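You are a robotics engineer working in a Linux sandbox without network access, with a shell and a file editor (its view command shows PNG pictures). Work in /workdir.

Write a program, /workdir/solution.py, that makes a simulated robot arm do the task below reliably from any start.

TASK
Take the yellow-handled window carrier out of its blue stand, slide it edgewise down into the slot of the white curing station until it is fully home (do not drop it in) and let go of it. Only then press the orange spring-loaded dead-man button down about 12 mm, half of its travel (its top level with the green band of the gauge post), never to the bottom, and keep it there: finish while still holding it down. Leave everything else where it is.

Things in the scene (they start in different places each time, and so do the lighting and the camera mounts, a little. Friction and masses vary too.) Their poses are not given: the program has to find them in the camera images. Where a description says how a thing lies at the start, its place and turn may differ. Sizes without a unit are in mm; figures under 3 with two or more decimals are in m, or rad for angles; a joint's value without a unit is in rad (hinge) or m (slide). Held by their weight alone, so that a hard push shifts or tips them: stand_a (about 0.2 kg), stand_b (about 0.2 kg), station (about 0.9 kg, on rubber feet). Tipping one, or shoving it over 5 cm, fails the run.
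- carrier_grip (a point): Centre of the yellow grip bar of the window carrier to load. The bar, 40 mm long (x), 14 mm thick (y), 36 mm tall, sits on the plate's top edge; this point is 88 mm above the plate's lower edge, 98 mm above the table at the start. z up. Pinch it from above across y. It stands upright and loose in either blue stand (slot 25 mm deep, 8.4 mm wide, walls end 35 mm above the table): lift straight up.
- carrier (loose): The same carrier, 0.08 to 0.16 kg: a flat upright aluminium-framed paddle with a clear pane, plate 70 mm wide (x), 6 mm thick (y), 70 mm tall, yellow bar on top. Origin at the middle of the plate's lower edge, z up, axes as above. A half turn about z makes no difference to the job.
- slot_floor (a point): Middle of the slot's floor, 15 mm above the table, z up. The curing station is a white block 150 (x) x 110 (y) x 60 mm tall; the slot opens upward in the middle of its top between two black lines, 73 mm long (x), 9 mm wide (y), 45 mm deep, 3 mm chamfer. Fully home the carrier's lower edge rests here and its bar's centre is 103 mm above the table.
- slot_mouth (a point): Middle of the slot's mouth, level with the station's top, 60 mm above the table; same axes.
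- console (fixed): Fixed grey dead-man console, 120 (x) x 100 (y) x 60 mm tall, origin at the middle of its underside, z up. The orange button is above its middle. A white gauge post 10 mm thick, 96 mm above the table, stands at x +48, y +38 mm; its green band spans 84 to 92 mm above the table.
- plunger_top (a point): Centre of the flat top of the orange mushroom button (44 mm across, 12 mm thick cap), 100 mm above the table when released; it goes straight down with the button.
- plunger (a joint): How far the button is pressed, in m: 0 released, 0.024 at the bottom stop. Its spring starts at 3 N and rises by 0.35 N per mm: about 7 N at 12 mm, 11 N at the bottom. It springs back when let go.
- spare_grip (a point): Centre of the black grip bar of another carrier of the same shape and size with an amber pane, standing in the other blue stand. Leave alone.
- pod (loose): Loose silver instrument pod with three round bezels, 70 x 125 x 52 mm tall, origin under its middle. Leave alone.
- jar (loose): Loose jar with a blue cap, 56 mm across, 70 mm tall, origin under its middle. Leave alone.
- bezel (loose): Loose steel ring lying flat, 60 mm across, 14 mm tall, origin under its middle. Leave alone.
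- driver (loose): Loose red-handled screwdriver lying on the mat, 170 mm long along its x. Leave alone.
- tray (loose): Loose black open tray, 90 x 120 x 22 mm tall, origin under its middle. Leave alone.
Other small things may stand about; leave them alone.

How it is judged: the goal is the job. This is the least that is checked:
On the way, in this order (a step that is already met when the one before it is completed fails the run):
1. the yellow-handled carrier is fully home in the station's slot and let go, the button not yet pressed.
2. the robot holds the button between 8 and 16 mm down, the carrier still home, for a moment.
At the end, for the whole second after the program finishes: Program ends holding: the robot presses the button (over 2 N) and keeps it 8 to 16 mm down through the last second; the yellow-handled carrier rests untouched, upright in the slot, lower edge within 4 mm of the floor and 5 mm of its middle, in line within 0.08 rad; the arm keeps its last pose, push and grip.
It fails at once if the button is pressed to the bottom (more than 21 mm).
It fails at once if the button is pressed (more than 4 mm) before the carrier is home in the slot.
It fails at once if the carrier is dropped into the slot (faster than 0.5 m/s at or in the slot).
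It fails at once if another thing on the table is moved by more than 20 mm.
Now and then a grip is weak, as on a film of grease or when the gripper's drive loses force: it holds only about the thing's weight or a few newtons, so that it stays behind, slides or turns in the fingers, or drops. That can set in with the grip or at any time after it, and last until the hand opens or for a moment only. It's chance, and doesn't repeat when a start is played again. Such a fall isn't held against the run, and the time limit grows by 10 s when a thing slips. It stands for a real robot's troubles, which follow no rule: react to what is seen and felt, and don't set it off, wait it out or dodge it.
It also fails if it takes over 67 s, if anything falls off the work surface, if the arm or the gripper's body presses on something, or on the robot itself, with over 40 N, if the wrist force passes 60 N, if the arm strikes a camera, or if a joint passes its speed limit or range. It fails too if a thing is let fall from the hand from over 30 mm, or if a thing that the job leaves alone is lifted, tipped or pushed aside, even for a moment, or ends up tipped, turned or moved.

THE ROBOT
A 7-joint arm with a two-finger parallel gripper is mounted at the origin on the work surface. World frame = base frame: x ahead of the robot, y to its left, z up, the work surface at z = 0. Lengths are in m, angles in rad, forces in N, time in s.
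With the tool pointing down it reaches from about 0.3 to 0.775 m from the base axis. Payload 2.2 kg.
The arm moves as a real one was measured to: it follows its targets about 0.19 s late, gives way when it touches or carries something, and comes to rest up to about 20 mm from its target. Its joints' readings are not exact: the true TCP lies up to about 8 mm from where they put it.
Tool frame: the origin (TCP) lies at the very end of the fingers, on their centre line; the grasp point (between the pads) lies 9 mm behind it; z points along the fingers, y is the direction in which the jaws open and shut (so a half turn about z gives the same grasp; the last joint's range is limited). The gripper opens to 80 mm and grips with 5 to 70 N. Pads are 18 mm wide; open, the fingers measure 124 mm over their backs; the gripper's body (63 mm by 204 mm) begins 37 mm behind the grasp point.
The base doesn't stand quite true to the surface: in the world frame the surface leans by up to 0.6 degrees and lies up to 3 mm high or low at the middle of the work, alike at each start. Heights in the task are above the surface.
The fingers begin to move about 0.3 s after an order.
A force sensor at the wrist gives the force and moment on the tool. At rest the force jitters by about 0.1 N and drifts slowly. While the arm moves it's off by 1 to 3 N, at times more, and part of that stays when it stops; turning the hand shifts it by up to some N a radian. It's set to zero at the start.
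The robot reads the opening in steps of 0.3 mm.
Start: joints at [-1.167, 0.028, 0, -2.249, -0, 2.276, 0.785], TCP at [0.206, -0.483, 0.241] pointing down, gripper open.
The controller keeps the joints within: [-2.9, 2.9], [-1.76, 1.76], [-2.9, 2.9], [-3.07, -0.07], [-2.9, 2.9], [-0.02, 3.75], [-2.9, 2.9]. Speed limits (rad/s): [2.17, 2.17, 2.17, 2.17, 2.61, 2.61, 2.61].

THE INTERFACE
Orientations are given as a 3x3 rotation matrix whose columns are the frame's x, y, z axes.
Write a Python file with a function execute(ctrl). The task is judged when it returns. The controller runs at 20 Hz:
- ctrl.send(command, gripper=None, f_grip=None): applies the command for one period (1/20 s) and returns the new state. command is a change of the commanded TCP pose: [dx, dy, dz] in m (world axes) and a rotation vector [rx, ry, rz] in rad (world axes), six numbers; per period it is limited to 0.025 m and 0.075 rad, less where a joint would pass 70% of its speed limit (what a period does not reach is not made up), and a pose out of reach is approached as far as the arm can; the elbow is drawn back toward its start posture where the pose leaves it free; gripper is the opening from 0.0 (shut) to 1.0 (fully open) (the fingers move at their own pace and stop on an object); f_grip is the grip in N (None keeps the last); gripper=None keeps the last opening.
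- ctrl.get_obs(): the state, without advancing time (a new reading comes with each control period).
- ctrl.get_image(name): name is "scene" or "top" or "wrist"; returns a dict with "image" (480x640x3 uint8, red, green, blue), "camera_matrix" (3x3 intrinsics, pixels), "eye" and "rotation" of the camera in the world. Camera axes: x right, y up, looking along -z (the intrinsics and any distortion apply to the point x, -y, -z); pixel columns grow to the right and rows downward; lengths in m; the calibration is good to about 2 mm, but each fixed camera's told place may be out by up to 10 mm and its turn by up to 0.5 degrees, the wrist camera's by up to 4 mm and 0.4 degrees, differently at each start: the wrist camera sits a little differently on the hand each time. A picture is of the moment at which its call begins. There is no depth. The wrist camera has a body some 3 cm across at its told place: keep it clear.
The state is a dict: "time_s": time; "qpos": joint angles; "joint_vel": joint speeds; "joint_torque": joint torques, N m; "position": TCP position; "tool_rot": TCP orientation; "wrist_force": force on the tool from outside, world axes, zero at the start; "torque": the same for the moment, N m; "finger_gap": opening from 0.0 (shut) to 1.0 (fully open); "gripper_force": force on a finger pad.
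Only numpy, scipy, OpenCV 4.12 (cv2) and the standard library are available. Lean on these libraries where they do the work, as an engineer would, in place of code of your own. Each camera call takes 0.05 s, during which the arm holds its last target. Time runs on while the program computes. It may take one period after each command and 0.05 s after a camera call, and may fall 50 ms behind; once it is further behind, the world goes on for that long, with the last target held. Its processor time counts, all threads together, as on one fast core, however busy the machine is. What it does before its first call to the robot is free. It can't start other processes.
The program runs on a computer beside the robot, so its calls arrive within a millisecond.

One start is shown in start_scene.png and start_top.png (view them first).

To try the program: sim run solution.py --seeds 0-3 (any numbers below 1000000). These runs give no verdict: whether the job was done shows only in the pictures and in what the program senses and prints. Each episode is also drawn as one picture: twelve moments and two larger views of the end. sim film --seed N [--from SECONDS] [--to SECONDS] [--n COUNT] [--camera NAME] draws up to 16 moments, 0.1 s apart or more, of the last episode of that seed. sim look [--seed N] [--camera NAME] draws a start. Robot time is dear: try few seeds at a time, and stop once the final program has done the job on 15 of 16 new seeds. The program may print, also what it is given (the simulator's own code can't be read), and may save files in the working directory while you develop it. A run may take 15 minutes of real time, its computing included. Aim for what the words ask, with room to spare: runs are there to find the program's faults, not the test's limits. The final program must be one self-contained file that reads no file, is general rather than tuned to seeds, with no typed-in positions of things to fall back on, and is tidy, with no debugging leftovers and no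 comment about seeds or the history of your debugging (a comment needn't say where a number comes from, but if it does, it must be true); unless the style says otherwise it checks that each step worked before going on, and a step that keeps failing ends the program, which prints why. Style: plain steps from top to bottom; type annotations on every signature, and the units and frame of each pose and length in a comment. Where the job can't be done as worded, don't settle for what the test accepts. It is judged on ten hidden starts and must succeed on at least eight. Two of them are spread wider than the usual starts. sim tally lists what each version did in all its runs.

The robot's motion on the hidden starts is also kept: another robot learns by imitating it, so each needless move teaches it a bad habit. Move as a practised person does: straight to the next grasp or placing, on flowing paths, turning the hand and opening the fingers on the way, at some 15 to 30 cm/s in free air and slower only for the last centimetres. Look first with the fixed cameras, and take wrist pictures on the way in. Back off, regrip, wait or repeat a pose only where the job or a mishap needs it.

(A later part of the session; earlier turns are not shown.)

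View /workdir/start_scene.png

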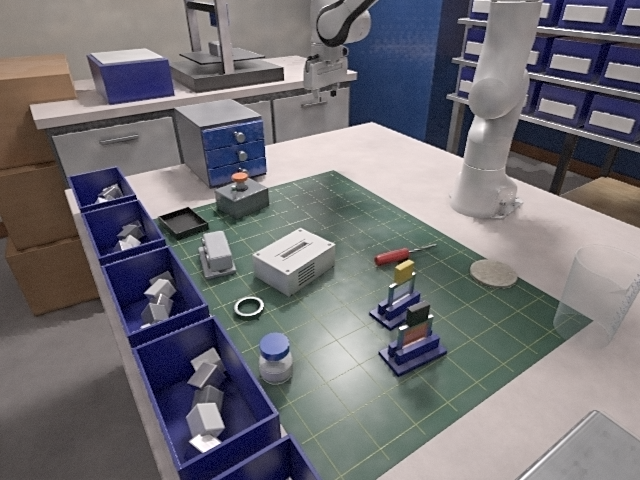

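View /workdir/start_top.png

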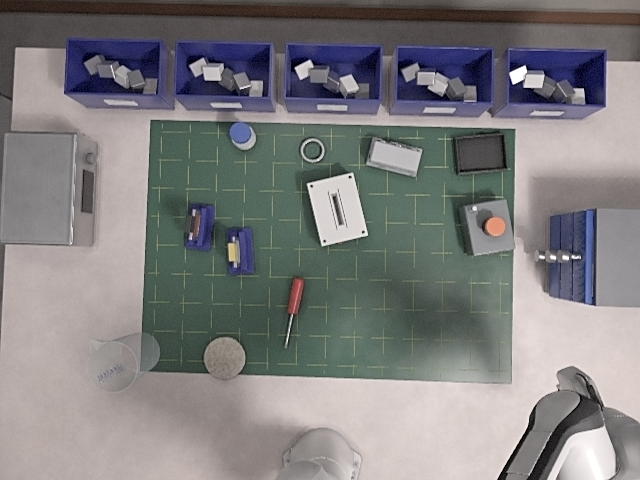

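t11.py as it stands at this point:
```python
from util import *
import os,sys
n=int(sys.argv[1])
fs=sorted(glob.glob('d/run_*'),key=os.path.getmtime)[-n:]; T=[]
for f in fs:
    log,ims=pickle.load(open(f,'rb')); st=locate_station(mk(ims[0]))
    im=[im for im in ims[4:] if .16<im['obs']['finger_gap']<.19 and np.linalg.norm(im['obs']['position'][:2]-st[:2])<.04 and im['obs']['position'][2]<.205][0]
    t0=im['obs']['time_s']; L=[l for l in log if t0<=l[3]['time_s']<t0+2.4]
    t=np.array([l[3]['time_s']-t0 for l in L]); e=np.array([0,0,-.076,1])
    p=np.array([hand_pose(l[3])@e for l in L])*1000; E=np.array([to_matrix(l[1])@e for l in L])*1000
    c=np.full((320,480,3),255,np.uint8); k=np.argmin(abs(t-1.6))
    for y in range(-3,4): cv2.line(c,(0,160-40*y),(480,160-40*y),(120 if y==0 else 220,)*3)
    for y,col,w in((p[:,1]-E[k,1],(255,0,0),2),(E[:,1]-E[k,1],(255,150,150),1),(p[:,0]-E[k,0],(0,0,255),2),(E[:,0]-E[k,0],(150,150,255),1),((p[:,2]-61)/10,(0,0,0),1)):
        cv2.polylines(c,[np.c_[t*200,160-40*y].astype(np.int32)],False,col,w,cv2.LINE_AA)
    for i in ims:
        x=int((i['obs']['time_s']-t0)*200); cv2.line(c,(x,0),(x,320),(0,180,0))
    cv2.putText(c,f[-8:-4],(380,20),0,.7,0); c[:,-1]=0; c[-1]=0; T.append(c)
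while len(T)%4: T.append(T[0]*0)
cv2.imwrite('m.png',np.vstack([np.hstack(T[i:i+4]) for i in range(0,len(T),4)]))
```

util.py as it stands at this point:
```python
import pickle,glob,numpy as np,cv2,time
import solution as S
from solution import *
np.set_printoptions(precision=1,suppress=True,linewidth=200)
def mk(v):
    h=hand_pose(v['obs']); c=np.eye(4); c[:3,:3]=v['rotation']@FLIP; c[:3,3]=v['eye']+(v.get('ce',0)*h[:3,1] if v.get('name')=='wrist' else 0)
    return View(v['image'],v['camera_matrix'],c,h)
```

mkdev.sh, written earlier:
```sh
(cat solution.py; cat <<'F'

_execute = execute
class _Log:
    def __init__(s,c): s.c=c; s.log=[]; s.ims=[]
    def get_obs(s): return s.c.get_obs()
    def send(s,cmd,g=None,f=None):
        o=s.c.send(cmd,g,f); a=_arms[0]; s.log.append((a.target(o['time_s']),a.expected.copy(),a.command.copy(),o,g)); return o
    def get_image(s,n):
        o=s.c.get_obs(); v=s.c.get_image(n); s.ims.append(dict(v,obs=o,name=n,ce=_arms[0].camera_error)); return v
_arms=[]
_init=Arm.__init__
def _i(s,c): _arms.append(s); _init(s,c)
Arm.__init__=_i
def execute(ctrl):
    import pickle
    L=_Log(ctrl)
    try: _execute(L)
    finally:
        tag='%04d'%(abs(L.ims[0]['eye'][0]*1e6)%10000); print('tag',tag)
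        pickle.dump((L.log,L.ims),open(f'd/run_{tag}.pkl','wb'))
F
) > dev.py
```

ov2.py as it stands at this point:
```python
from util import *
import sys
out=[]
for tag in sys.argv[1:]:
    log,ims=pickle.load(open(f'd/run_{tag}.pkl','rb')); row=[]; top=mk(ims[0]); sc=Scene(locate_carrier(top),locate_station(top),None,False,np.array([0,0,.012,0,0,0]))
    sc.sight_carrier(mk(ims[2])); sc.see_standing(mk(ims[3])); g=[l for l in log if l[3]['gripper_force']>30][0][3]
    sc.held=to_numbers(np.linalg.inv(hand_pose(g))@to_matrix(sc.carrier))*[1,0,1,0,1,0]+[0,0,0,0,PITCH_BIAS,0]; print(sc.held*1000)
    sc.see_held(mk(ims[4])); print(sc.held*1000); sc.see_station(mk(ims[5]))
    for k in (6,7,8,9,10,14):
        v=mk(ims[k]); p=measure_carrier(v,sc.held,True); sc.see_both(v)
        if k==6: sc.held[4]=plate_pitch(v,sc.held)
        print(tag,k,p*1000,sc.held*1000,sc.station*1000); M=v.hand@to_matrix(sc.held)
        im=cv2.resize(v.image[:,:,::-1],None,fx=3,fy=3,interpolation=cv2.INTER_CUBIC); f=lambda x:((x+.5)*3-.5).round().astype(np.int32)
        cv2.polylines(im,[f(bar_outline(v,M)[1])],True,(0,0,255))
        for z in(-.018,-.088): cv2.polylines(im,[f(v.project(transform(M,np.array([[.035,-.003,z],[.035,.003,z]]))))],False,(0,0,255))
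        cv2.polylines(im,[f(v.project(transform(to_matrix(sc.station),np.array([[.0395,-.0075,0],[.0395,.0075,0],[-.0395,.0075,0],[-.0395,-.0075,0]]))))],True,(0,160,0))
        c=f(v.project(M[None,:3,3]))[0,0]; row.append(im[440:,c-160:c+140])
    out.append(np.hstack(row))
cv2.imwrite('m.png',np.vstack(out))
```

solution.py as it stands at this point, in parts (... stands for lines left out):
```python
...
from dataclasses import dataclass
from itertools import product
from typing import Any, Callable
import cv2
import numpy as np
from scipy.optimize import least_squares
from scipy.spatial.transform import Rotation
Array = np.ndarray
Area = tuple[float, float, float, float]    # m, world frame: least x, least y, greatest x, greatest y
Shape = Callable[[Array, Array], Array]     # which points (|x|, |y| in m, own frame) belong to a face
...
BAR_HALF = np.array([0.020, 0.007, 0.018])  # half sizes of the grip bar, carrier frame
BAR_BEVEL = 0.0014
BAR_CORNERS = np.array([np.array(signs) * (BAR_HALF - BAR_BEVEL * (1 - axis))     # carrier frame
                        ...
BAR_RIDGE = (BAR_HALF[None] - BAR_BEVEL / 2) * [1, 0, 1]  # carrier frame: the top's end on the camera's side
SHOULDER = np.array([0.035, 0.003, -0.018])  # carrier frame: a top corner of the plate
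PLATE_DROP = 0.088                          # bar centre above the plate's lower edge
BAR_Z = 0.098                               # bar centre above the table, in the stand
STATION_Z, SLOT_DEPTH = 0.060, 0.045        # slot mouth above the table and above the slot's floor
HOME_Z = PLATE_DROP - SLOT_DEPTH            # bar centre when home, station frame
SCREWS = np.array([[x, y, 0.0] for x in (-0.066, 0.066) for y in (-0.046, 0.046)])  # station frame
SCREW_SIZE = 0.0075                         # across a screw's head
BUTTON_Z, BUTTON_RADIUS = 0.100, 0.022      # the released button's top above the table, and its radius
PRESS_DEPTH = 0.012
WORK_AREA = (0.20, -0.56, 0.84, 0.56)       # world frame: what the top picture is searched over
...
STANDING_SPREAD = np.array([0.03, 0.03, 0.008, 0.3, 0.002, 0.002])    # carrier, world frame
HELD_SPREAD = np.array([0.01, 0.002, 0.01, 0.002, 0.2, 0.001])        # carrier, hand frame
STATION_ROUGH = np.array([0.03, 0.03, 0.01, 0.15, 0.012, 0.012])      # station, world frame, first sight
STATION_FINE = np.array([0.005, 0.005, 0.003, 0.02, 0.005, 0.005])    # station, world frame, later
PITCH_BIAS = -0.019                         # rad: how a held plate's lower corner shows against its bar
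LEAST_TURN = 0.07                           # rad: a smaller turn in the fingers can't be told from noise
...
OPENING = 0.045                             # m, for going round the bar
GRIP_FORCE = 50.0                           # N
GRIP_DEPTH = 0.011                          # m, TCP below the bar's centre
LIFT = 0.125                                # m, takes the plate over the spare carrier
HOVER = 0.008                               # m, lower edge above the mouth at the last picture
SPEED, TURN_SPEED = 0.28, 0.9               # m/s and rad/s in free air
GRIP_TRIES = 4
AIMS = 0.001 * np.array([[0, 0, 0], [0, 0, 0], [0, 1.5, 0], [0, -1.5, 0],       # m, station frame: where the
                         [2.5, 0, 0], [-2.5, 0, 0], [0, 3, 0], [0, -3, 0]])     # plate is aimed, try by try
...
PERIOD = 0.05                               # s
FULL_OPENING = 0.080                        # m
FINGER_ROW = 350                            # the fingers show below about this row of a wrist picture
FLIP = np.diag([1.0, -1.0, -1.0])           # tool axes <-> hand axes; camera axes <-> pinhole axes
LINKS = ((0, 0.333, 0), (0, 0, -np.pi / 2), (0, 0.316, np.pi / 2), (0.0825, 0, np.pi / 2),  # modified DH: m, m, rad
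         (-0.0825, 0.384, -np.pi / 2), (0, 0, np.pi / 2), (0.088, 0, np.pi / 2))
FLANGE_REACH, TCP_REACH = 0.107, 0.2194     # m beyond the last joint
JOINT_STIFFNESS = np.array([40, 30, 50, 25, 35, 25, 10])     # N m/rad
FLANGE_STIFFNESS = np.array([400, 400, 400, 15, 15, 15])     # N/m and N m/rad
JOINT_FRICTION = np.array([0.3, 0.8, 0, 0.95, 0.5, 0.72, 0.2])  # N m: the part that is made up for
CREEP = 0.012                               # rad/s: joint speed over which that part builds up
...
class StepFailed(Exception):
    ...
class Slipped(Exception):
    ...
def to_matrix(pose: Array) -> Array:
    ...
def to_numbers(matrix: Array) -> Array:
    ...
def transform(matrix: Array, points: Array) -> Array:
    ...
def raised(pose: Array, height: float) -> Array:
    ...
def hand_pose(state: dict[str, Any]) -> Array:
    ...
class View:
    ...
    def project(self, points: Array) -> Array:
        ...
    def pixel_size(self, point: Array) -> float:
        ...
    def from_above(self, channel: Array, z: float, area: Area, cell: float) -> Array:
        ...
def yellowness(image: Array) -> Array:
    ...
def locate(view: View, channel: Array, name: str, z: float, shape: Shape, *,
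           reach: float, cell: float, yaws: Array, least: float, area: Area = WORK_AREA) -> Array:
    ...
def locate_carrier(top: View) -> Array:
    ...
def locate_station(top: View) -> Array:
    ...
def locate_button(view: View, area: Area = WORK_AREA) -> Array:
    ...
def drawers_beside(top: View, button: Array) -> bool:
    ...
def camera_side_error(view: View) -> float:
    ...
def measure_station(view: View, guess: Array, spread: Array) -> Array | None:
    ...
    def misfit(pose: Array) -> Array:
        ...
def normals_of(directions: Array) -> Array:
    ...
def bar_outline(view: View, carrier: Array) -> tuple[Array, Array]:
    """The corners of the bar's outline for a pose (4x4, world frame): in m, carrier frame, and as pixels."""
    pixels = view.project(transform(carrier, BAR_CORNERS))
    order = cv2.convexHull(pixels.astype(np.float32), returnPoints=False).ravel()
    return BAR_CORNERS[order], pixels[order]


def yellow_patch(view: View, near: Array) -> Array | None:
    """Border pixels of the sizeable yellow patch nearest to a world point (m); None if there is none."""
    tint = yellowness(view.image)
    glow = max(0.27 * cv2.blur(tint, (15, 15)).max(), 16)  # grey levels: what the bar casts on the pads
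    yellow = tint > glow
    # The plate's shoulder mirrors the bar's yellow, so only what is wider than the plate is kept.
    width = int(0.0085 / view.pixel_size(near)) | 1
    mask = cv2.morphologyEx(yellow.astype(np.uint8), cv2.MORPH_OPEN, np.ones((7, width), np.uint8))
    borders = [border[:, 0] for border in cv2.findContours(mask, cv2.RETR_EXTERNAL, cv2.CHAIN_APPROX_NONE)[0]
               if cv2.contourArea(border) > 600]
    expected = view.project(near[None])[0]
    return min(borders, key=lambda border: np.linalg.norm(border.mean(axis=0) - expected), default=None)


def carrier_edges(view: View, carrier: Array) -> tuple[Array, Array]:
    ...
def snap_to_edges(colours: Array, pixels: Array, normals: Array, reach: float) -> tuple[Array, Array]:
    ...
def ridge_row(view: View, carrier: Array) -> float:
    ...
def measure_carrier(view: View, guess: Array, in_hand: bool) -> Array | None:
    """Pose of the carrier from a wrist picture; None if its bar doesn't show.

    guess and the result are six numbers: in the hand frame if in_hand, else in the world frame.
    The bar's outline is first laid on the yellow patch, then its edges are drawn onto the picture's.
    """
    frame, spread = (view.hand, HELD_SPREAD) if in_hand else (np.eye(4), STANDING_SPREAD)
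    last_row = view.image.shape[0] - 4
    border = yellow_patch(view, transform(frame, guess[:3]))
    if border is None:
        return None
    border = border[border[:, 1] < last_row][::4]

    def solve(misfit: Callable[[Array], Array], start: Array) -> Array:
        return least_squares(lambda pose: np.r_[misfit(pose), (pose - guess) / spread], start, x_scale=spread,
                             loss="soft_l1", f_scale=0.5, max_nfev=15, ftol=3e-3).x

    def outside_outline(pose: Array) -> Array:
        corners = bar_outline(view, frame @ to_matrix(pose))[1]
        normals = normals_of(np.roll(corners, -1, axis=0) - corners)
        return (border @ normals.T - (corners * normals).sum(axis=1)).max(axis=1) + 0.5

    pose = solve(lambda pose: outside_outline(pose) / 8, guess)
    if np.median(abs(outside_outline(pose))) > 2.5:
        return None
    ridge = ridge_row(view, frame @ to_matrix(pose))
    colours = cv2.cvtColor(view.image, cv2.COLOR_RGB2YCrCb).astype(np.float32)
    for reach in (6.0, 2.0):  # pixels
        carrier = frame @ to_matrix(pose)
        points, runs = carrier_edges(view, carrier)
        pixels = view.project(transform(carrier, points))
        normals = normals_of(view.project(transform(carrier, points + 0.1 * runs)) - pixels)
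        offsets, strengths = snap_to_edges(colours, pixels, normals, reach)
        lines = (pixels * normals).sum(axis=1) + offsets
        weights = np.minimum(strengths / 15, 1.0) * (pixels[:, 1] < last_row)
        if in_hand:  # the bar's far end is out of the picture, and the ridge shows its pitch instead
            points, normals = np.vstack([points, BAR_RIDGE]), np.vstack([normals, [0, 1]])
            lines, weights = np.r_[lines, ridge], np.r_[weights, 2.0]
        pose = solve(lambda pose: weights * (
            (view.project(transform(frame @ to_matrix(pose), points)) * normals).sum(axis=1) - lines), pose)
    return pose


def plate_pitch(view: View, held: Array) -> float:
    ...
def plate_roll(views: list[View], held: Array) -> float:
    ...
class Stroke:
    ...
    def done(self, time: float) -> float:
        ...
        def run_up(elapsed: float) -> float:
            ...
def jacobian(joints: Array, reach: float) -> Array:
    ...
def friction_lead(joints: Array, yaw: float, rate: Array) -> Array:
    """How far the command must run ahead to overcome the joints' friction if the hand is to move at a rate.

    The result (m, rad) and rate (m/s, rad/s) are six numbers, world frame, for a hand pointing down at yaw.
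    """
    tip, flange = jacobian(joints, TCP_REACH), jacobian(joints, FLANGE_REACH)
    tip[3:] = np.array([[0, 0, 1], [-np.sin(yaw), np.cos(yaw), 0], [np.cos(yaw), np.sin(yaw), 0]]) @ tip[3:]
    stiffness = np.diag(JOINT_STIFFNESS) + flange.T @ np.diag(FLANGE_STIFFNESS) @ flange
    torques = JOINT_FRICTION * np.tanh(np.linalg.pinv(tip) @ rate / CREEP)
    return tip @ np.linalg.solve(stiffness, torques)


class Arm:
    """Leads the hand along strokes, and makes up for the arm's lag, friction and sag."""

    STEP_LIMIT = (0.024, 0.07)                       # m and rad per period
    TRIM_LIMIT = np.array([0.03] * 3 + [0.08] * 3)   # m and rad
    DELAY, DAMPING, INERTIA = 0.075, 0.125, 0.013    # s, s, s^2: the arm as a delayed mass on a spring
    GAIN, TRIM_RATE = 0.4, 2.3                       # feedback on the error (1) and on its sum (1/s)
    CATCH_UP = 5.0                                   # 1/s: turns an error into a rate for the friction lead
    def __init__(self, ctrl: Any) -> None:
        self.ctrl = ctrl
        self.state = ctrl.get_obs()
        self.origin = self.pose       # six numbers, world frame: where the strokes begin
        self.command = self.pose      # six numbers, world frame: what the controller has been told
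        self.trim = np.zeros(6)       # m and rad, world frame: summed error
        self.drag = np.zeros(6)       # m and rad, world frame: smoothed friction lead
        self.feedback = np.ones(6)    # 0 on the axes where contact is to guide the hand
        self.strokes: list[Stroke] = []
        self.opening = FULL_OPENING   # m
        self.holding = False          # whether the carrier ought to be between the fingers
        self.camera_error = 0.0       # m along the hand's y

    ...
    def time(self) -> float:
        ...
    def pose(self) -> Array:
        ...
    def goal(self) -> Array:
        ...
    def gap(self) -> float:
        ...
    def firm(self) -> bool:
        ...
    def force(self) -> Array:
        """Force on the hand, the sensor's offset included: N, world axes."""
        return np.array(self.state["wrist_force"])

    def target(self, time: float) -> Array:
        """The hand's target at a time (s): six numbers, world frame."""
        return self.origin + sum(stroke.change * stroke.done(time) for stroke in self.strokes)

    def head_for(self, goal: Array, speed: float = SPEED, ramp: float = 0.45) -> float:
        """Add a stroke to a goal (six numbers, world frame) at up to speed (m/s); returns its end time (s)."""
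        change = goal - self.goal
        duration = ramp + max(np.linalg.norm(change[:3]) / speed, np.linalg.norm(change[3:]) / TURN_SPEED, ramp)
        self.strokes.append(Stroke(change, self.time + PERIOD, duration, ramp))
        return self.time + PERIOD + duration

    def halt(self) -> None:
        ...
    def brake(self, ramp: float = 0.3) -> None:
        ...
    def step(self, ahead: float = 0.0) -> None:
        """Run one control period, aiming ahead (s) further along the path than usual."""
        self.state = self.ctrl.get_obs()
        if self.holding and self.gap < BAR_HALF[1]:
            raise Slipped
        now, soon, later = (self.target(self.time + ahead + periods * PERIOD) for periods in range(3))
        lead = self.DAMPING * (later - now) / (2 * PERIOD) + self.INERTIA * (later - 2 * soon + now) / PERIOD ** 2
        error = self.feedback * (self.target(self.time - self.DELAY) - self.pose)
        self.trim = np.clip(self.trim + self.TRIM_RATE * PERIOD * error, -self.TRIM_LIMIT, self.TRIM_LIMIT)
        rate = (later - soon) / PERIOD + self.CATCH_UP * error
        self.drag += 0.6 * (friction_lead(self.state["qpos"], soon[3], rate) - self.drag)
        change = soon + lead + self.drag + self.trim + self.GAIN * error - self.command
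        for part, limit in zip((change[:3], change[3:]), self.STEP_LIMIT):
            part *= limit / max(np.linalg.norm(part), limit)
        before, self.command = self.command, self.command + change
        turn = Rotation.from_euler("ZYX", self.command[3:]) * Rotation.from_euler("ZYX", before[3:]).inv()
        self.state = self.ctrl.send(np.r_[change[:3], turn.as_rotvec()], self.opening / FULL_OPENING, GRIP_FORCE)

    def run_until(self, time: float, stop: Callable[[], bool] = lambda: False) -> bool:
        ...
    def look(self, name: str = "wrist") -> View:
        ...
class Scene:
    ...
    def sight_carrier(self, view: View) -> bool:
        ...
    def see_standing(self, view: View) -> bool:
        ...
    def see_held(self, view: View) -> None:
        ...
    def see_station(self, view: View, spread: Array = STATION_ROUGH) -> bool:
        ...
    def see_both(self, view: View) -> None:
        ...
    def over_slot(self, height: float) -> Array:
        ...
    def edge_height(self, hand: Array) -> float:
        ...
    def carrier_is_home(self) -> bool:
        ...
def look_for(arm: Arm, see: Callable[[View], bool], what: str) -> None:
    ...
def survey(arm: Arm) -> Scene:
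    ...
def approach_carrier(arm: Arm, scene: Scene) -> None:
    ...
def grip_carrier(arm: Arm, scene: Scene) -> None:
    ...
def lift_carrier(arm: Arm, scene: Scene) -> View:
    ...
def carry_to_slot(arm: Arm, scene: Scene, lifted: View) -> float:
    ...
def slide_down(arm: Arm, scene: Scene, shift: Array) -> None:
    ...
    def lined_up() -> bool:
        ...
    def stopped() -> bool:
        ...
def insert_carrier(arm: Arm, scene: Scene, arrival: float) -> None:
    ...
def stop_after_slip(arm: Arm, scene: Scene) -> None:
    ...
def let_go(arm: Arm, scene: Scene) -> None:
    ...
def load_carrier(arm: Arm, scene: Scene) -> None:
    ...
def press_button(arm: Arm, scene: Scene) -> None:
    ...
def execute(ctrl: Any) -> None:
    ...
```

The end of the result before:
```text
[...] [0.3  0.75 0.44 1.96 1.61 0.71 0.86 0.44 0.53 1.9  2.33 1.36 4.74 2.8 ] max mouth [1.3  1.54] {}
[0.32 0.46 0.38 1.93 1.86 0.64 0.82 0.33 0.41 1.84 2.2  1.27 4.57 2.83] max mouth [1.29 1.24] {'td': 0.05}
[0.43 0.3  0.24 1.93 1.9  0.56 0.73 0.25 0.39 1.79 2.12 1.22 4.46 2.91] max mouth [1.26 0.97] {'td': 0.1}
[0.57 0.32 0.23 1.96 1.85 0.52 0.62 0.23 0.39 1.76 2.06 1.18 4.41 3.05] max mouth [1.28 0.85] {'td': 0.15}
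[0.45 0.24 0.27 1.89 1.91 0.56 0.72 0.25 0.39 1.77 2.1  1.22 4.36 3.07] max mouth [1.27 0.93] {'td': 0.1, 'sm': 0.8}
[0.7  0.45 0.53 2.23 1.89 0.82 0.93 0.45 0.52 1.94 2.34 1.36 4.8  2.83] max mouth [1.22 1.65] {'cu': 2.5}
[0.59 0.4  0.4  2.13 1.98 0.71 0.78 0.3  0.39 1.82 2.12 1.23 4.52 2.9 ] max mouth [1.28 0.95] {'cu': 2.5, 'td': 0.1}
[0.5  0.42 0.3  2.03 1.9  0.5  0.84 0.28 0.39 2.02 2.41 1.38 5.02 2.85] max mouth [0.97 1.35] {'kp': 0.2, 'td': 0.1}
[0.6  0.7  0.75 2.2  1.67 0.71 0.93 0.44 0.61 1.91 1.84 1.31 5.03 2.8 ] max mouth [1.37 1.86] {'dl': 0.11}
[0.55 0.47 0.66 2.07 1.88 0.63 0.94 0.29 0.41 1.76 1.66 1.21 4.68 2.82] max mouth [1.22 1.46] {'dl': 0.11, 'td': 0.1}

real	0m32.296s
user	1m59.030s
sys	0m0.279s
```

```bash
cd /workdir && python - <<'E'
s=open('solution.py').read()
def rep(a,b):
    global s
    assert s.count(a)==1,a
    s=s.replace(a,b)
rep('''        error = self.feedback * (self.target(self.time - self.DELAY) - self.pose)
        self.trim = np.clip(self.trim + self.TRIM_RATE * PERIOD * error, -self.TRIM_LIMIT, self.TRIM_LIMIT)
''','''        error = self.error(self.state)
        self.trim = np.clip(self.trim + self.TRIM_RATE * PERIOD * error, -self.TRIM_LIMIT, self.TRIM_LIMIT)
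        error += self.FORESIGHT * (error - self.error(self.earlier)) / max(self.time - self.earlier["time_s"], PERIOD)
        self.earlier = self.state
''')
rep('''    def head_for(self''','''    def error(self, state: dict[str, Any]) -> Array:
        """How far the hand was behind its target at a reading, on the axes under feedback: m and rad, world frame."""
        return self.feedback * (self.target(state["time_s"] - self.DELAY) - to_numbers(hand_pose(state)))

    def head_for(self''')
rep('''    CATCH_UP = 5.0 ''','''    FORESIGHT = 0.1                                  # s: the error is carried this far ahead, against ringing
    CATCH_UP = 5.0 ''')
rep('''        self.state = ctrl.get_obs()
        self.origin''','''        self.state = ctrl.get_obs()
        self.earlier = self.state     # the reading that the last command was based on
        self.origin''')
open('solution.py','w').write(s)
E
sh mkdev.sh && sim run dev.py --seeds 48,53-57 2>&1 | grep -v -e drawn -e printed; python t11.py 6
```

View /workdir/m.png

```text
seed 48: ran (17.1 s)
  peaks (forces smoothed over 0.04 s; joint_speed as a share of its limit): {'wrist_N': 7.75, 'joint_speed': 0.32}
    10.70 mouth [0.4 0.6] maxF [0.8 0.7 0.9] [-2.3  0.7  4.1] h -46.3
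       rel [ 0.7 -0.1 42.8] False
    The carrier is home and the button is held 11.8 mm down with 7.3 N.
    tag 5581
seed 53: ran (16.9 s)
  peaks (forces smoothed over 0.04 s; joint_speed as a share of its limit): {'wrist_N': 7.72, 'joint_speed': 0.32}
    10.75 mouth [ 0.4 -0.1] maxF [0.6 0.7 3.9] [-0.9  0.3  4.4] h -46.2
       rel [-0.  -0.8 41.1] False
    The carrier is home and the button is held 12.0 mm down with 7.1 N.
    tag 3400
seed 54: ran (16.1 s, 0.05 s of it while the program computed)
  peaks (forces smoothed over 0.04 s; joint_speed as a share of its limit): {'wrist_N': 8.21, 'joint_speed': 0.38}
    7.35 carrier True [  0.4   0.1   0.8   0.1 -40.1   0.1] 50
    10.05 mouth [ 0.6 -0.4] maxF [0.8 0.6 1. ] [-1.6 -0.1  5.1] h -45.7
    10.10 carrier True [ -0.2  -0.   -0.4  -0.1 -41.6  -0.1] 50
       rel [-0.2 -0.2 43.2] False
    The carrier is home and the button is held 12.1 mm down with 7.7 N.
    tag 3601
seed 55: ran (17.46 s, 0.06 s of it while the program computed)
  peaks (forces smoothed over 0.04 s; joint_speed as a share of its limit): {'wrist_N': 7.61, 'joint_speed': 0.52}
    10.46 mouth [ 0.3 -0.5] maxF [0.8 1.  1. ] [-4.7  1.3 15.1] h -46.8
       rel [ 0.4 -0.7 42.4] True
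    The carrier is home and the button is held 12.3 mm down with 6.5 N.
    tag 7222
seed 56: ran (16.7 s, 0.05 s of it while the program computed)
  peaks (forces smoothed over 0.04 s; joint_speed as a share of its limit): {'wrist_N': 7.34, 'joint_speed': 0.4}
    9.75 mouth [ 0.5 -0.6] maxF [0.6 1.  1. ] [-2.8  1.2  8.8] h -45.8
       rel [-0.4 -0.1 41.9] True
    The carrier is home and the button is held 12.0 mm down with 6.9 N.
    tag 6489
seed 57: ran (16.5 s, 0.05 s of it while the program computed)
  peaks (forces smoothed over 0.04 s; joint_speed as a share of its limit): {'wrist_N': 7.76, 'joint_speed': 0.26}
    5.75 carrier True [ 4.5 -0.   6.9  3.3  5.5  1.3] 49
    7.35 carrier True [ 0.5  0.2 -3.6 -1.6 43.4 -7.8] 50
    10.35 mouth [ 0.6 -0.4] maxF [0.8 0.6 3.8] [-0.9  0.4  4.4] h -46.1
       rel [ 0.9 -0.8 43. ] False
    The carrier is home and the button is held 12.2 mm down with 7.6 N.
    tag 5464
6 run
```

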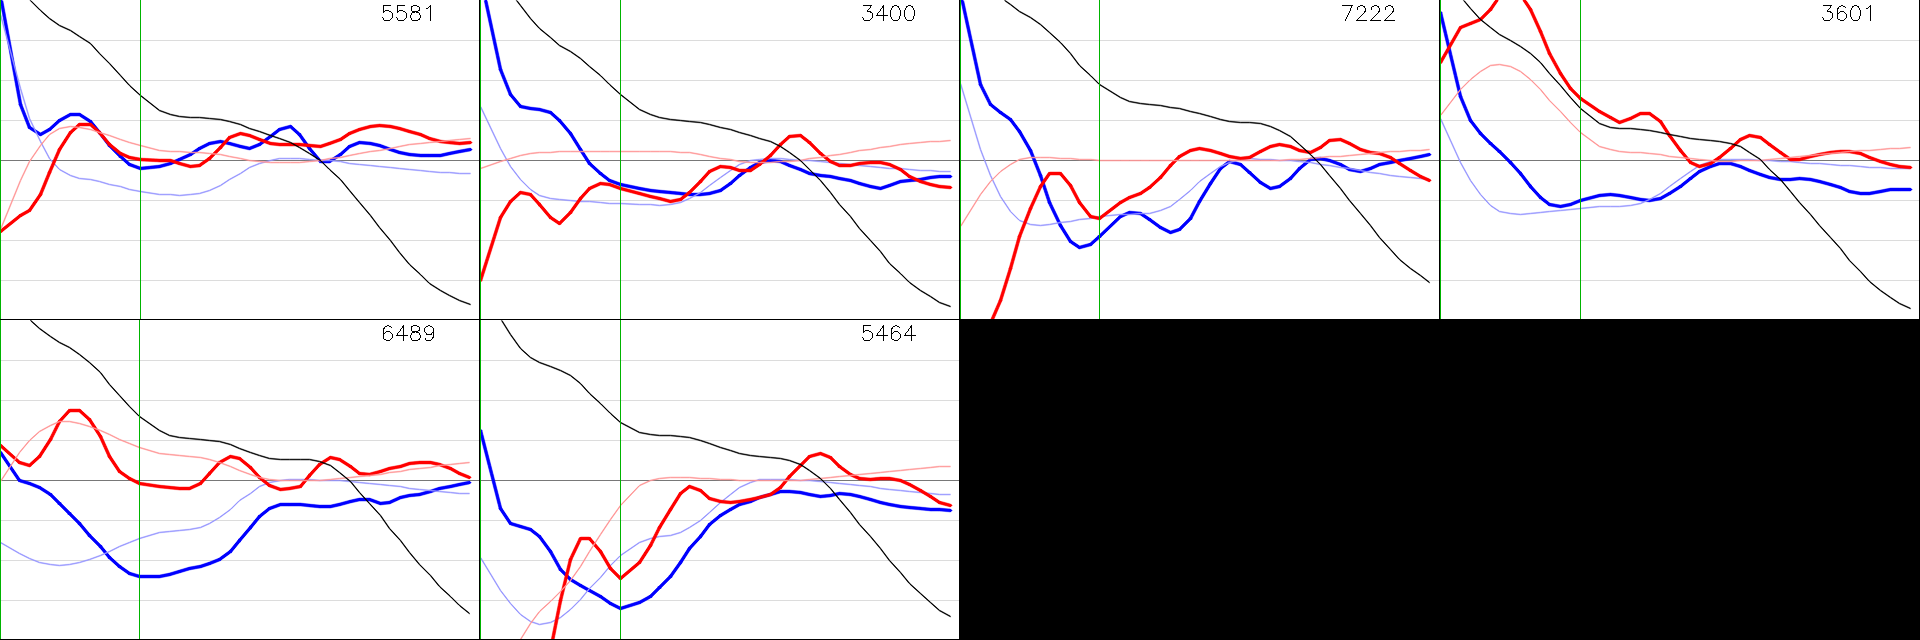

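```bash
cd /workdir && sed -e 's/(6,7,8,9,10,14)/(4,6,7,8)/' -e 's/sc.see_held(mk(ims\[4\])); print(sc.held\*1000); //' -e 's/if k==6: sc.held\[4\]=plate_pitch(v,sc.held)/if k==6: sc.held[4]=plate_pitch(v,sc.held); sc.held[5]=plate_roll([mk(ims[4]),v],sc.held)/' ov2.py > ov3.py && sed -i 's/np.vstack(out)/np.hstack(out)/' ov3.py && python ov3.py 5464 3601
```

View /workdir/m.png

```text
[  0.3   0.   12.1   0.  -20.7   0. ]
5464 4 [  4.8  -0.   19.1   3.3 -15.2   1.3] [  4.8  -0.   19.1   0.  -20.7   0. ] [514.4 -82.4  67.7 -93.3 -10.9  -9.3]
5464 6 [ 5.6 -0.  16.  -0.9 29.9 -0.1] [ 5.6 -0.  16.   0.  18.7 -2. ] [514.2 -82.2  67.1 -92.7 -10.1  -9. ]
5464 7 [ 5.1 -0.  15.3  0.2 23.1 -1.9] [ 5.1 -0.  15.3  0.  18.7 -2. ] [513.9 -80.9  67.  -91.9 -10.1  -8.9]
5464 8 [ 5.2 -0.1 15.3 -0.2 22.6 -2.1] [ 5.2 -0.1 15.3  0.  18.7 -2. ] [513.2 -79.2  66.9 -90.8 -10.1  -8.9]
[ -0.6   0.   11.8   0.  -18.3   0. ]
3601 4 [ -2.8  -0.3  12.1   0.9 -20.4   0.8] [ -2.8  -0.3  12.1   0.  -18.3   0. ] [652.9 -99.6  62.6  89.9   0.5  -8.7]
3601 6 [ -2.4  -0.2  12.9   0.1 -57.    0.1] [ -2.4  -0.2  12.9   0.  -22.6  16. ] [651.5 -98.4  61.5  86.1  -7.5  -6.5]
3601 7 [ -2.7  -0.2  12.6  -0.3 -59.1  15.9] [ -2.7  -0.2  12.6   0.  -22.6  16. ] [650.9 -97.3  62.3  86.2  -7.6  -6.5]
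3601 8 [ -3.   -0.2  12.   -0.2 -66.6  15.9] [ -3.   -0.2  12.    0.  -22.6  16. ] [650.  -96.1  62.5  88.6  -7.7  -6.5]
```

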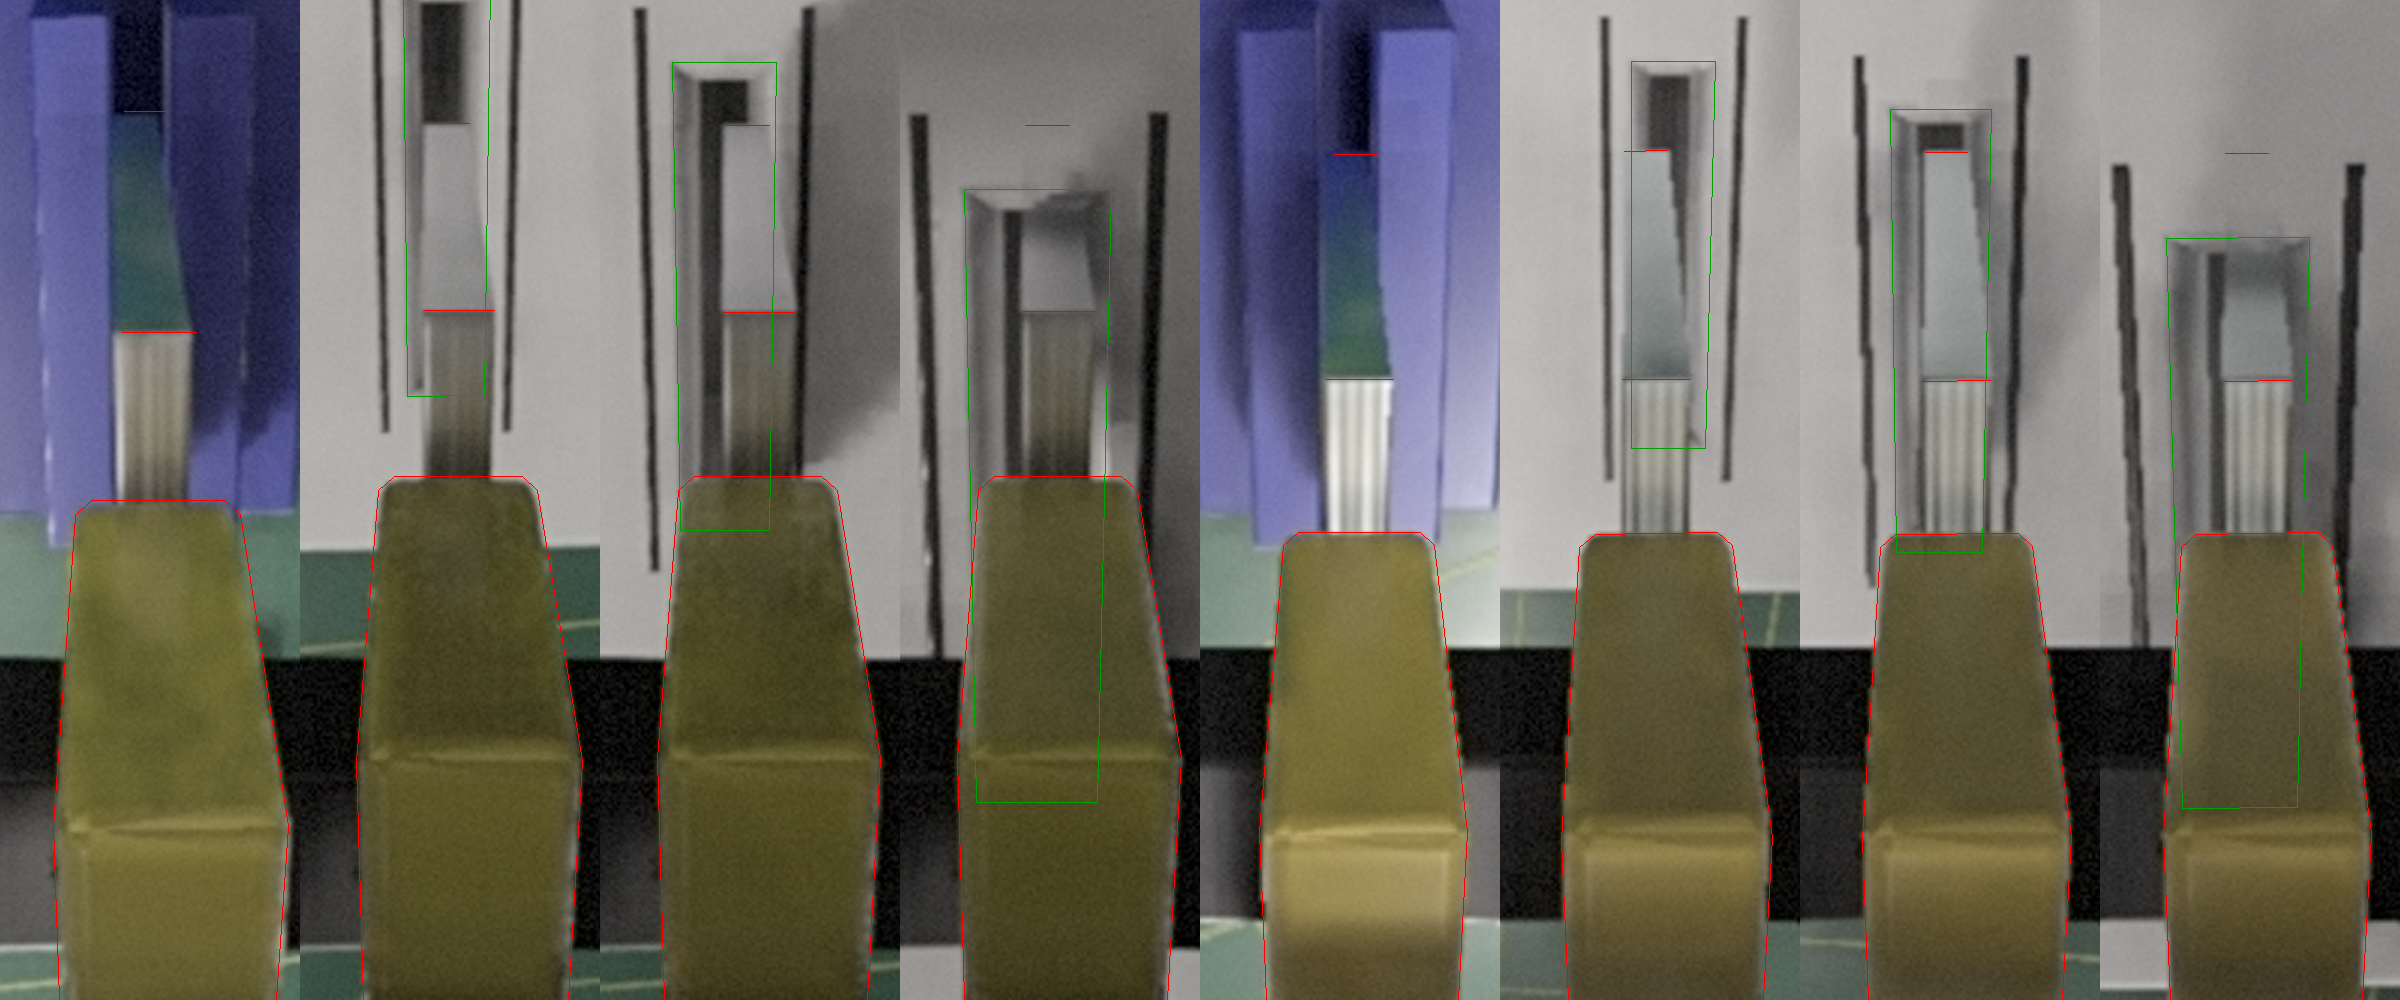

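```bash
cd /workdir && cat > t12.py <<'E'
from util import *
import sys
out=[]
for tag in sys.argv[1:]:
    log,ims=pickle.load(open(f'd/run_{tag}.pkl','rb')); top=mk(ims[0]); sc=Scene(locate_carrier(top),locate_station(top),None,False,np.zeros(6)); print(sc.carrier*1000)
    for k,f_ in ((2,sc.sight_carrier),(3,sc.see_standing)):
        v=mk(ims[k]); print(measure_carrier(v,sc.carrier,False)*1000); f_(v); print(k,sc.carrier*1000, ims[k]['obs']['position']*1000); M=to_matrix(sc.carrier)
        im=cv2.resize(v.image[:,:,::-1],None,fx=3,fy=3,interpolation=cv2.INTER_CUBIC); f=lambda x:((x+.5)*3-.5).round().astype(np.int32)
        cv2.polylines(im,[f(bar_outline(v,M)[1])],True,(0,0,255))
        cv2.polylines(im,[f(v.project(transform(M,np.array([[.035,-.003,-.018],[.035,.003,-.018]]))))],False,(0,0,255))
        out.append(cv2.getRectSubPix(im,(500,800),tuple(map(float,f(v.project(M[None,:3,3]))[0]))))
cv2.imwrite('m.png',np.hstack(out))
E
python t12.py 5464; python - <<'E'
import os; os.chdir('/workdir')
from util import *
log,ims=pickle.load(open('d/run_5464.pkl','rb'))
for T,E,C,o,g in log:
    if 3.6<o['time_s']<6.2: print('%.2f'%o['time_s'],o['position']*1000,(o['position']-E[:3])*1000,np.array(o['wrist_force']),round(o['finger_gap']*80,1),round(o['gripper_force']))
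E
```

View /workdir/m.png

```text
[ 550.  130.   98. -150.    0.    0.]
[547.9 133.3  91.8 -92.7  -0.1 -35. ]
2 [550.  131.7  98.  -92.7   0.    0. ] [531.6 102.3 180.6]
[ 548.   131.9   97.8 -123.1    0.1   -0.8]
3 [ 548.   131.9   97.8 -123.1    0.    -0. ] [551.6 131.6 152.1]
3.65 [551.6 131.6 152.1] [ 1.6  0.6 -0.9] [ 1.7 -1.   0.4] 45.1 0
3.75 [551.  131.4 143.1] [ 0.9  0.  -0.7] [ 0.9 -1.1 -0.3] 45.1 0
3.80 [550.8 131.1 139.3] [ 0.8 -0.4 -0.8] [ 1.3 -1.3 -0.7] 45.1 0
3.85 [551.  130.9 136.4] [ 0.9 -0.7 -0.8] [ 1.2 -1.2 -0.1] 45.1 0
3.90 [551.3 130.8 134. ] [ 1.2 -0.9 -0.9] [ 1.  -1.4 -0.5] 45.1 0
3.95 [551.5 130.9 132. ] [ 1.5 -0.8 -1. ] [ 1.4 -1.  -0.2] 45.1 0
4.00 [551.6 131.1 130. ] [ 1.7 -0.6 -1. ] [ 1.2 -0.9  0.6] 45.1 0
4.05 [551.4 131.4 127.6] [ 1.6 -0.4 -1.1] [ 0.8 -0.6  0.6] 45.1 0
4.10 [551.  131.7 124.6] [ 1.3 -0.  -1.1] [ 1.4 -0.8  0.4] 45.1 0
4.15 [550.4 132.  120.9] [ 0.8  0.2 -1. ] [ 0.9 -0.9  0.3] 45.1 0
4.20 [549.7 132.1 116.6] [ 0.4  0.4 -0.8] [ 1.2 -0.8  0.1] 45.1 0
4.25 [549.2 132.1 111.9] [ 0.1  0.3 -0.5] [ 1.3 -0.9 -0.1] 45.1 0
4.30 [548.8 131.9 107.1] [-0.1  0.1 -0.2] [ 1.4 -0.8 -0.4] 45.1 0
4.35 [548.6 131.6 102.5] [-0.1 -0.3  0.1] [ 1.2 -1.4 -0.4] 45.1 0
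4.40 [548.5 131.2  98.2] [-0.  -0.6  0.3] [ 1.5 -1.2 -0.7] 45.1 0
4.45 [548.3 131.   94.4] [-0.  -0.9  0.3] [ 1.2 -0.9 -0.5] 45.1 0
4.50 [548.1 130.8  91.3] [-0.1 -1.   0.2] [ 1.2 -0.7 -0.3] 45.1 0
4.55 [547.9 130.8  89. ] [-0.1 -1.1  0. ] [ 0.8 -0.8 -0.1] 45.1 0
4.60 [547.8 130.9  87.5] [-0.2 -1.  -0.2] [ 1.1 -1.  -0. ] 45.1 0
4.65 [547.7 131.1  86.8] [-0.3 -0.8 -0.3] [ 0.6 -1.  -0.2] 45.1 0
4.70 [547.6 131.3  86.6] [-0.3 -0.5 -0.2] [ 1.1 -0.9  0.5] 45.1 0
4.75 [547.6 131.7  86.5] [-0.4 -0.2 -0.3] [ 1.  -0.8  0.2] 45.1 0
4.80 [547.5 131.8  86.4] [-0.5 -0.  -0.4] [ 1.2 -0.9  0.4] 42.8 0
4.85 [547.4 131.8  86.3] [-0.5 -0.  -0.5] [ 1.1 -1.   0.5] 38.8 0
4.90 [547.5 131.6  86.2] [-0.4 -0.3 -0.6] [ 1.1 -0.9  0.4] 34.2 0
4.95 [547.8 131.1  86.1] [-0.2 -0.8 -0.7] [ 1.2 -1.1 -0. ] 29.3 0
5.00 [547.9 130.7  86. ] [-0.  -1.2 -0.8] [ 1.4 -1.3  0.1] 24.3 0
5.05 [547.9 130.5  85.8] [-0.1 -1.4 -1. ] [ 1.3 -1.2  0.1] 19.4 0
5.10 [547.8 130.9  85.7] [-0.2 -1.  -1.1] [ 1.3 -1.4  0.1] 14.5 0
5.15 [547.6 131.6  85.7] [-0.4 -0.2 -1.1] [ 1.4 -0.9  0. ] 13.8 49
5.20 [547.4 132.2  85.7] [-0.5  0.3 -1.1] [ 1.  -1.6 -0.2] 13.8 49
5.25 [547.4 132.2  85.7] [-0.6  0.3 -1.1] [ 0.9 -1.1 -0.1] 13.8 49
5.30 [547.5 131.8  85.8] [-0.4 -0.  -1.1] [ 1.1 -1.2 -1.1] 13.8 49
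5.35 [547.8 131.3  86.1] [-0.2 -0.5 -1.1] [ 1.1 -1.3 -1.7] 13.8 49
5.40 [548.3 131.2  87.2] [ 0.3 -0.7 -1.3] [ 1.4 -1.1 -1.6] 13.8 49
5.45 [548.8 131.6  89.5] [ 0.8 -0.3 -1.6] [ 1.8 -1.1 -1.7] 13.8 49
5.50 [548.8 131.9  93.2] [ 0.9  0.  -2. ] [ 1.5 -1.  -2.2] 13.8 49
5.55 [548.7 131.8  98.7] [ 0.7 -0.  -2.4] [ 1.7 -1.1 -2.1] 13.8 49
5.60 [548.5 131.6 106. ] [ 0.6 -0.3 -2.5] [ 0.7 -1.2 -1.8] 13.8 49
5.65 [548.7 131.3 114.9] [ 0.7 -0.6 -2.3] [ 0.6 -0.9 -1.1] 13.8 49
5.70 [549.  131.2 125.2] [ 1.  -0.6 -1.7] [ 1.5 -0.9 -1.2] 13.8 49
5.80 [549.1 131.6 147.3] [ 1.1 -0.3  0.5] [ 1.3 -0.2 -1. ] 13.8 49
5.85 [549.  131.8 158.3] [ 1.  -0.   1.5] [ 2.1 -0.7 -1.2] 13.8 49
5.90 [548.6 131.9 168.7] [0.6 0.  1.9] [ 0.8 -0.4 -0.7] 13.8 49
5.95 [548.3 131.3 178.6] [ 0.4 -0.2  1.9] [ 1.2 -0.3 -0.1] 13.8 49
6.00 [548.  129.3 187.4] [ 0.4 -0.7  1.5] [1.9 0.5 0.1] 13.8 49
6.05 [547.5 125.5 194.9] [ 0.6 -1.6  0.9] [1.2 0.6 0.4] 13.8 49
6.10 [547.2 119.9 201. ] [ 1.4 -2.3  0.4] [1.1 0.1 0.3] 13.8 13
6.15 [546.6 112.4 205.5] [ 2.3 -3.  -0.2] [1.4 0.3 0.8] 13.8 9
```

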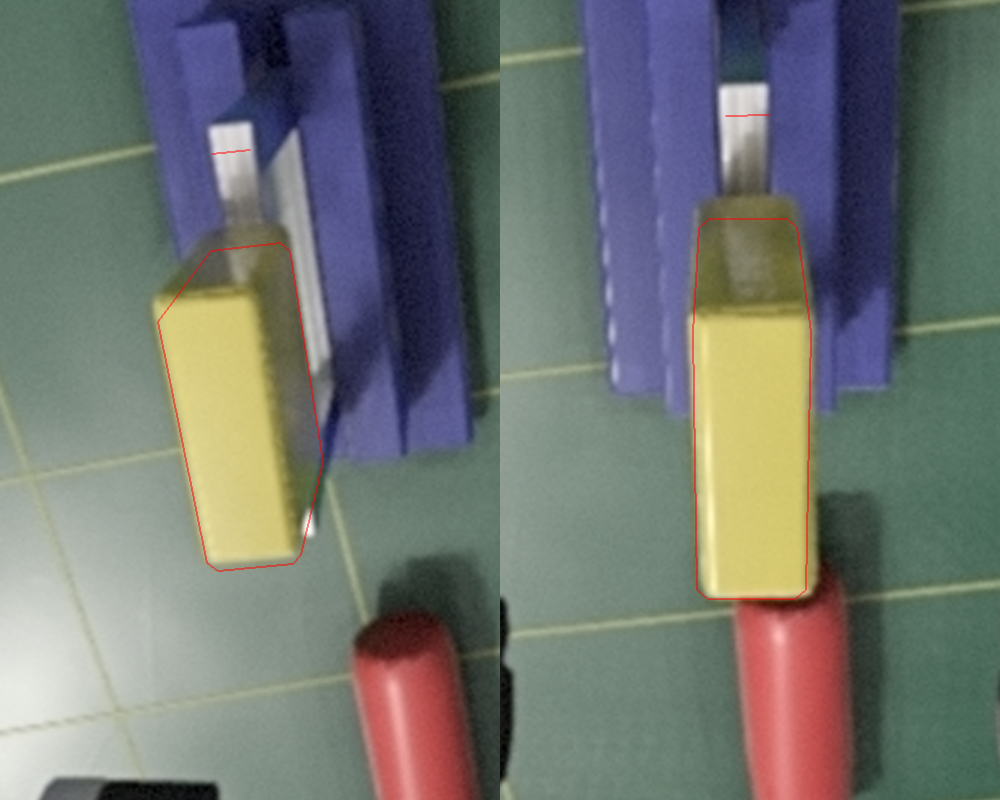

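```bash
cd /workdir && cat > t13.py <<'E'
from util import *
import inspect
src=inspect.getsource(S.yellow_patch).replace("max(0.27 * cv2.blur(tint, (15, 15)).max(), 16)","max(CF[0] * cv2.blur(tint, (15, 15)).max(), CF[1])")
exec(src,S.__dict__)
runs=[(f[-8:-4],)+pickle.load(open(f,'rb')) for f in sorted(glob.glob('d/run_*'))]
for cf in ((.27,16),(.18,14),(.12,12),(0,12),(0,16)):
    E=[];P=[]
    for tag,log,ims in runs:
        S.CF=cf; top=mk(ims[0]); sc=Scene(locate_carrier(top),locate_station(top),None,False,np.zeros(6))
        a=sc.sight_carrier(mk(ims[2])); b=sc.see_standing(mk(ims[3])); g=[l for l in log if l[3]['gripper_force']>30][0][3]
        pre=to_numbers(np.linalg.inv(hand_pose(g))@to_matrix(sc.carrier))
        H=[im for im in ims[4:] if .16<im['obs']['finger_gap']<.19 and im['obs']['gripper_force']>5]
        S.CF=(.27,16); r=measure_carrier(mk(H[0]),pre*[1,0,1,0,1,0],True)
        E.append((pre-r)[:4]*1000)
        if not(a and b): print('  miss',tag,a,b)
        S.CF=cf; last=[i for i,im in enumerate(ims) if .16<im['obs']['finger_gap']<.19 and im['obs']['gripper_force']>5][-1]
        if last+1<len(ims):
            sc.see_station(mk(ims[last]),STATION_ROUGH) if False else None
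            for im in H[-4:]:
                if np.linalg.norm(im['obs']['position'][:2]-sc.station[:2])<.15: sc.see_station(mk(im))
            sc.carrier=raised(sc.station,HOME_Z); ok=sc.see_standing(mk(ims[last+1]))
            P.append(transform(np.linalg.inv(to_matrix(sc.station)),sc.carrier[:3])*1000-[0,0,43])
            if not ok: print('  after miss',tag)
    E=np.array(E);P=np.array(P); print(cf,E.mean(0),E.std(0),abs(E).max(0),[runs[i][0] for i in np.argsort(-abs(E[:,2]))[:3]],'| after',P.mean(0),P.std(0),abs(P).max(0))
E
python t13.py
```

```text
  miss 9263 False True
(0.27, 16) [ 1.3 -0.4  0.1  4. ] [1.3 1.1 2.1 5.9] [ 5.1  4.5 12.7 15.8] ['9263', '5464', '2660'] | after [ 1.  -1.7  0. ] [0.8 0.9 1.3] [2.8 3.3 4. ]
  miss 9263 False True
(0.18, 14) [ 1.6 -0.5  0.5  3.7] [ 0.5  0.9  0.6 10. ] [ 2.7  2.1  2.9 55.4] ['2660', '0863', '6688'] | after [ 1.1 -1.7  0.1] [0.8 0.9 1.3] [2.7 3.3 3.9]
  miss 0878 False True
(0.12, 12) [ 1.6 -0.5  0.5  3.6] [ 0.5  0.9  0.6 10.1] [ 2.6  2.1  2.9 55. ] ['2660', '0863', '6688'] | after [ 1.1 -1.7  0.2] [0.8 0.9 1.3] [2.7 3.3 4. ]
  miss 0878 False True
(0, 12) [ 1.6 -0.5  0.5  3.6] [ 0.5  0.9  0.6 10.1] [ 2.6  2.1  2.9 55. ] ['2660', '0863', '6688'] | after [ 1.1 -1.7  0.2] [0.8 0.9 1.3] [2.7 3.3 4. ]
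  miss 9263 False True
(0, 16) [ 1.6 -0.5  0.5  3.9] [ 0.5  0.9  0.6 10.4] [ 2.7  2.1  2.9 56.8] ['2660', '0863', '6688'] | after [ 1.  -1.7  0.1] [0.8 0.9 1.3] [2.8 3.3 3.9]
```

```bash
cd /workdir && python - <<'E'
s=open('solution.py').read()
def rep(a,b):
    global s
    assert s.count(a)==1,a
    s=s.replace(a,b)
rep("def yellow_patch(view: View, near: Array) -> Array | None:","def yellow_patch(view: View, near: Array, in_hand: bool) -> Array | None:")
rep('''    glow = max(0.27 * cv2.blur(tint, (15, 15)).max(), 16)  # grey levels: what the bar casts on the pads
    yellow = tint > glow
''','''    glow = 0.27 * cv2.blur(tint, (15, 15)).max() if in_hand else 0.0  # grey levels: what the bar casts on the pads
    yellow = tint > max(glow, 16 if in_hand else 14)
''')
rep("yellow_patch(view, transform(frame, guess[:3]))","yellow_patch(view, transform(frame, guess[:3]), in_hand)")
open('solution.py','w').write(s)
E
cat > t13.py <<'E'
from util import *
E=[]
for f in sorted(glob.glob('d/run_*')):
    log,ims=pickle.load(open(f,'rb')); top=mk(ims[0]); sc=Scene(locate_carrier(top),locate_station(top),None,False,np.zeros(6))
    a=sc.sight_carrier(mk(ims[2])); b=sc.see_standing(mk(ims[3])); g=[l for l in log if l[3]['gripper_force']>30][0][3]
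    pre=to_numbers(np.linalg.inv(hand_pose(g))@to_matrix(sc.carrier))
    H=[im for im in ims[4:] if .16<im['obs']['finger_gap']<.19 and im['obs']['gripper_force']>5]
    r=measure_carrier(mk(H[0]),pre*[1,0,1,0,1,0],True); e=(pre-r)[:4]*1000; E.append(e)
    if not(a and b) or abs(e[3])>16 or abs(e[2])>2.5: print(f,a,b,e)
print(np.mean(E,0),np.std(E,0))
E
python t13.py; python t12.py 9263 0878 2>&1 | tail -12
```

```text
d/run_0878.pkl False True [ 1.1 -0.7  1.   8.9]
d/run_2660.pkl True True [ 2.1 -1.8  2.9 12.4]
d/run_3000.pkl True True [ 1.3 -1.3  0.8 21.2]
d/run_5464.pkl True True [ 2.1  0.1  1.2 27.9]
d/run_9263.pkl False True [  2.2   1.1   0.6 -55.4]
[ 1.6 -0.5  0.5  3.8] [ 0.5  0.9  0.6 10.3]
[ 607.5  262.5   98.  -150.     0.     0. ]
Traceback (most recent call last):
  File "/workdir/t12.py", line 7, in <module>
    v=mk(ims[k]); print(measure_carrier(v,sc.carrier,False)*1000); f_(v); print(k,sc.carrier*1000, ims[k]['obs']['position']*1000); M=to_matrix(sc.carrier)
                        ~~~~~~~~~~~~~~~~~~~~~~~~~~~~~~~~~~~^~~~~
TypeError: unsupported operand type(s) for *: 'NoneType' and 'int'
```

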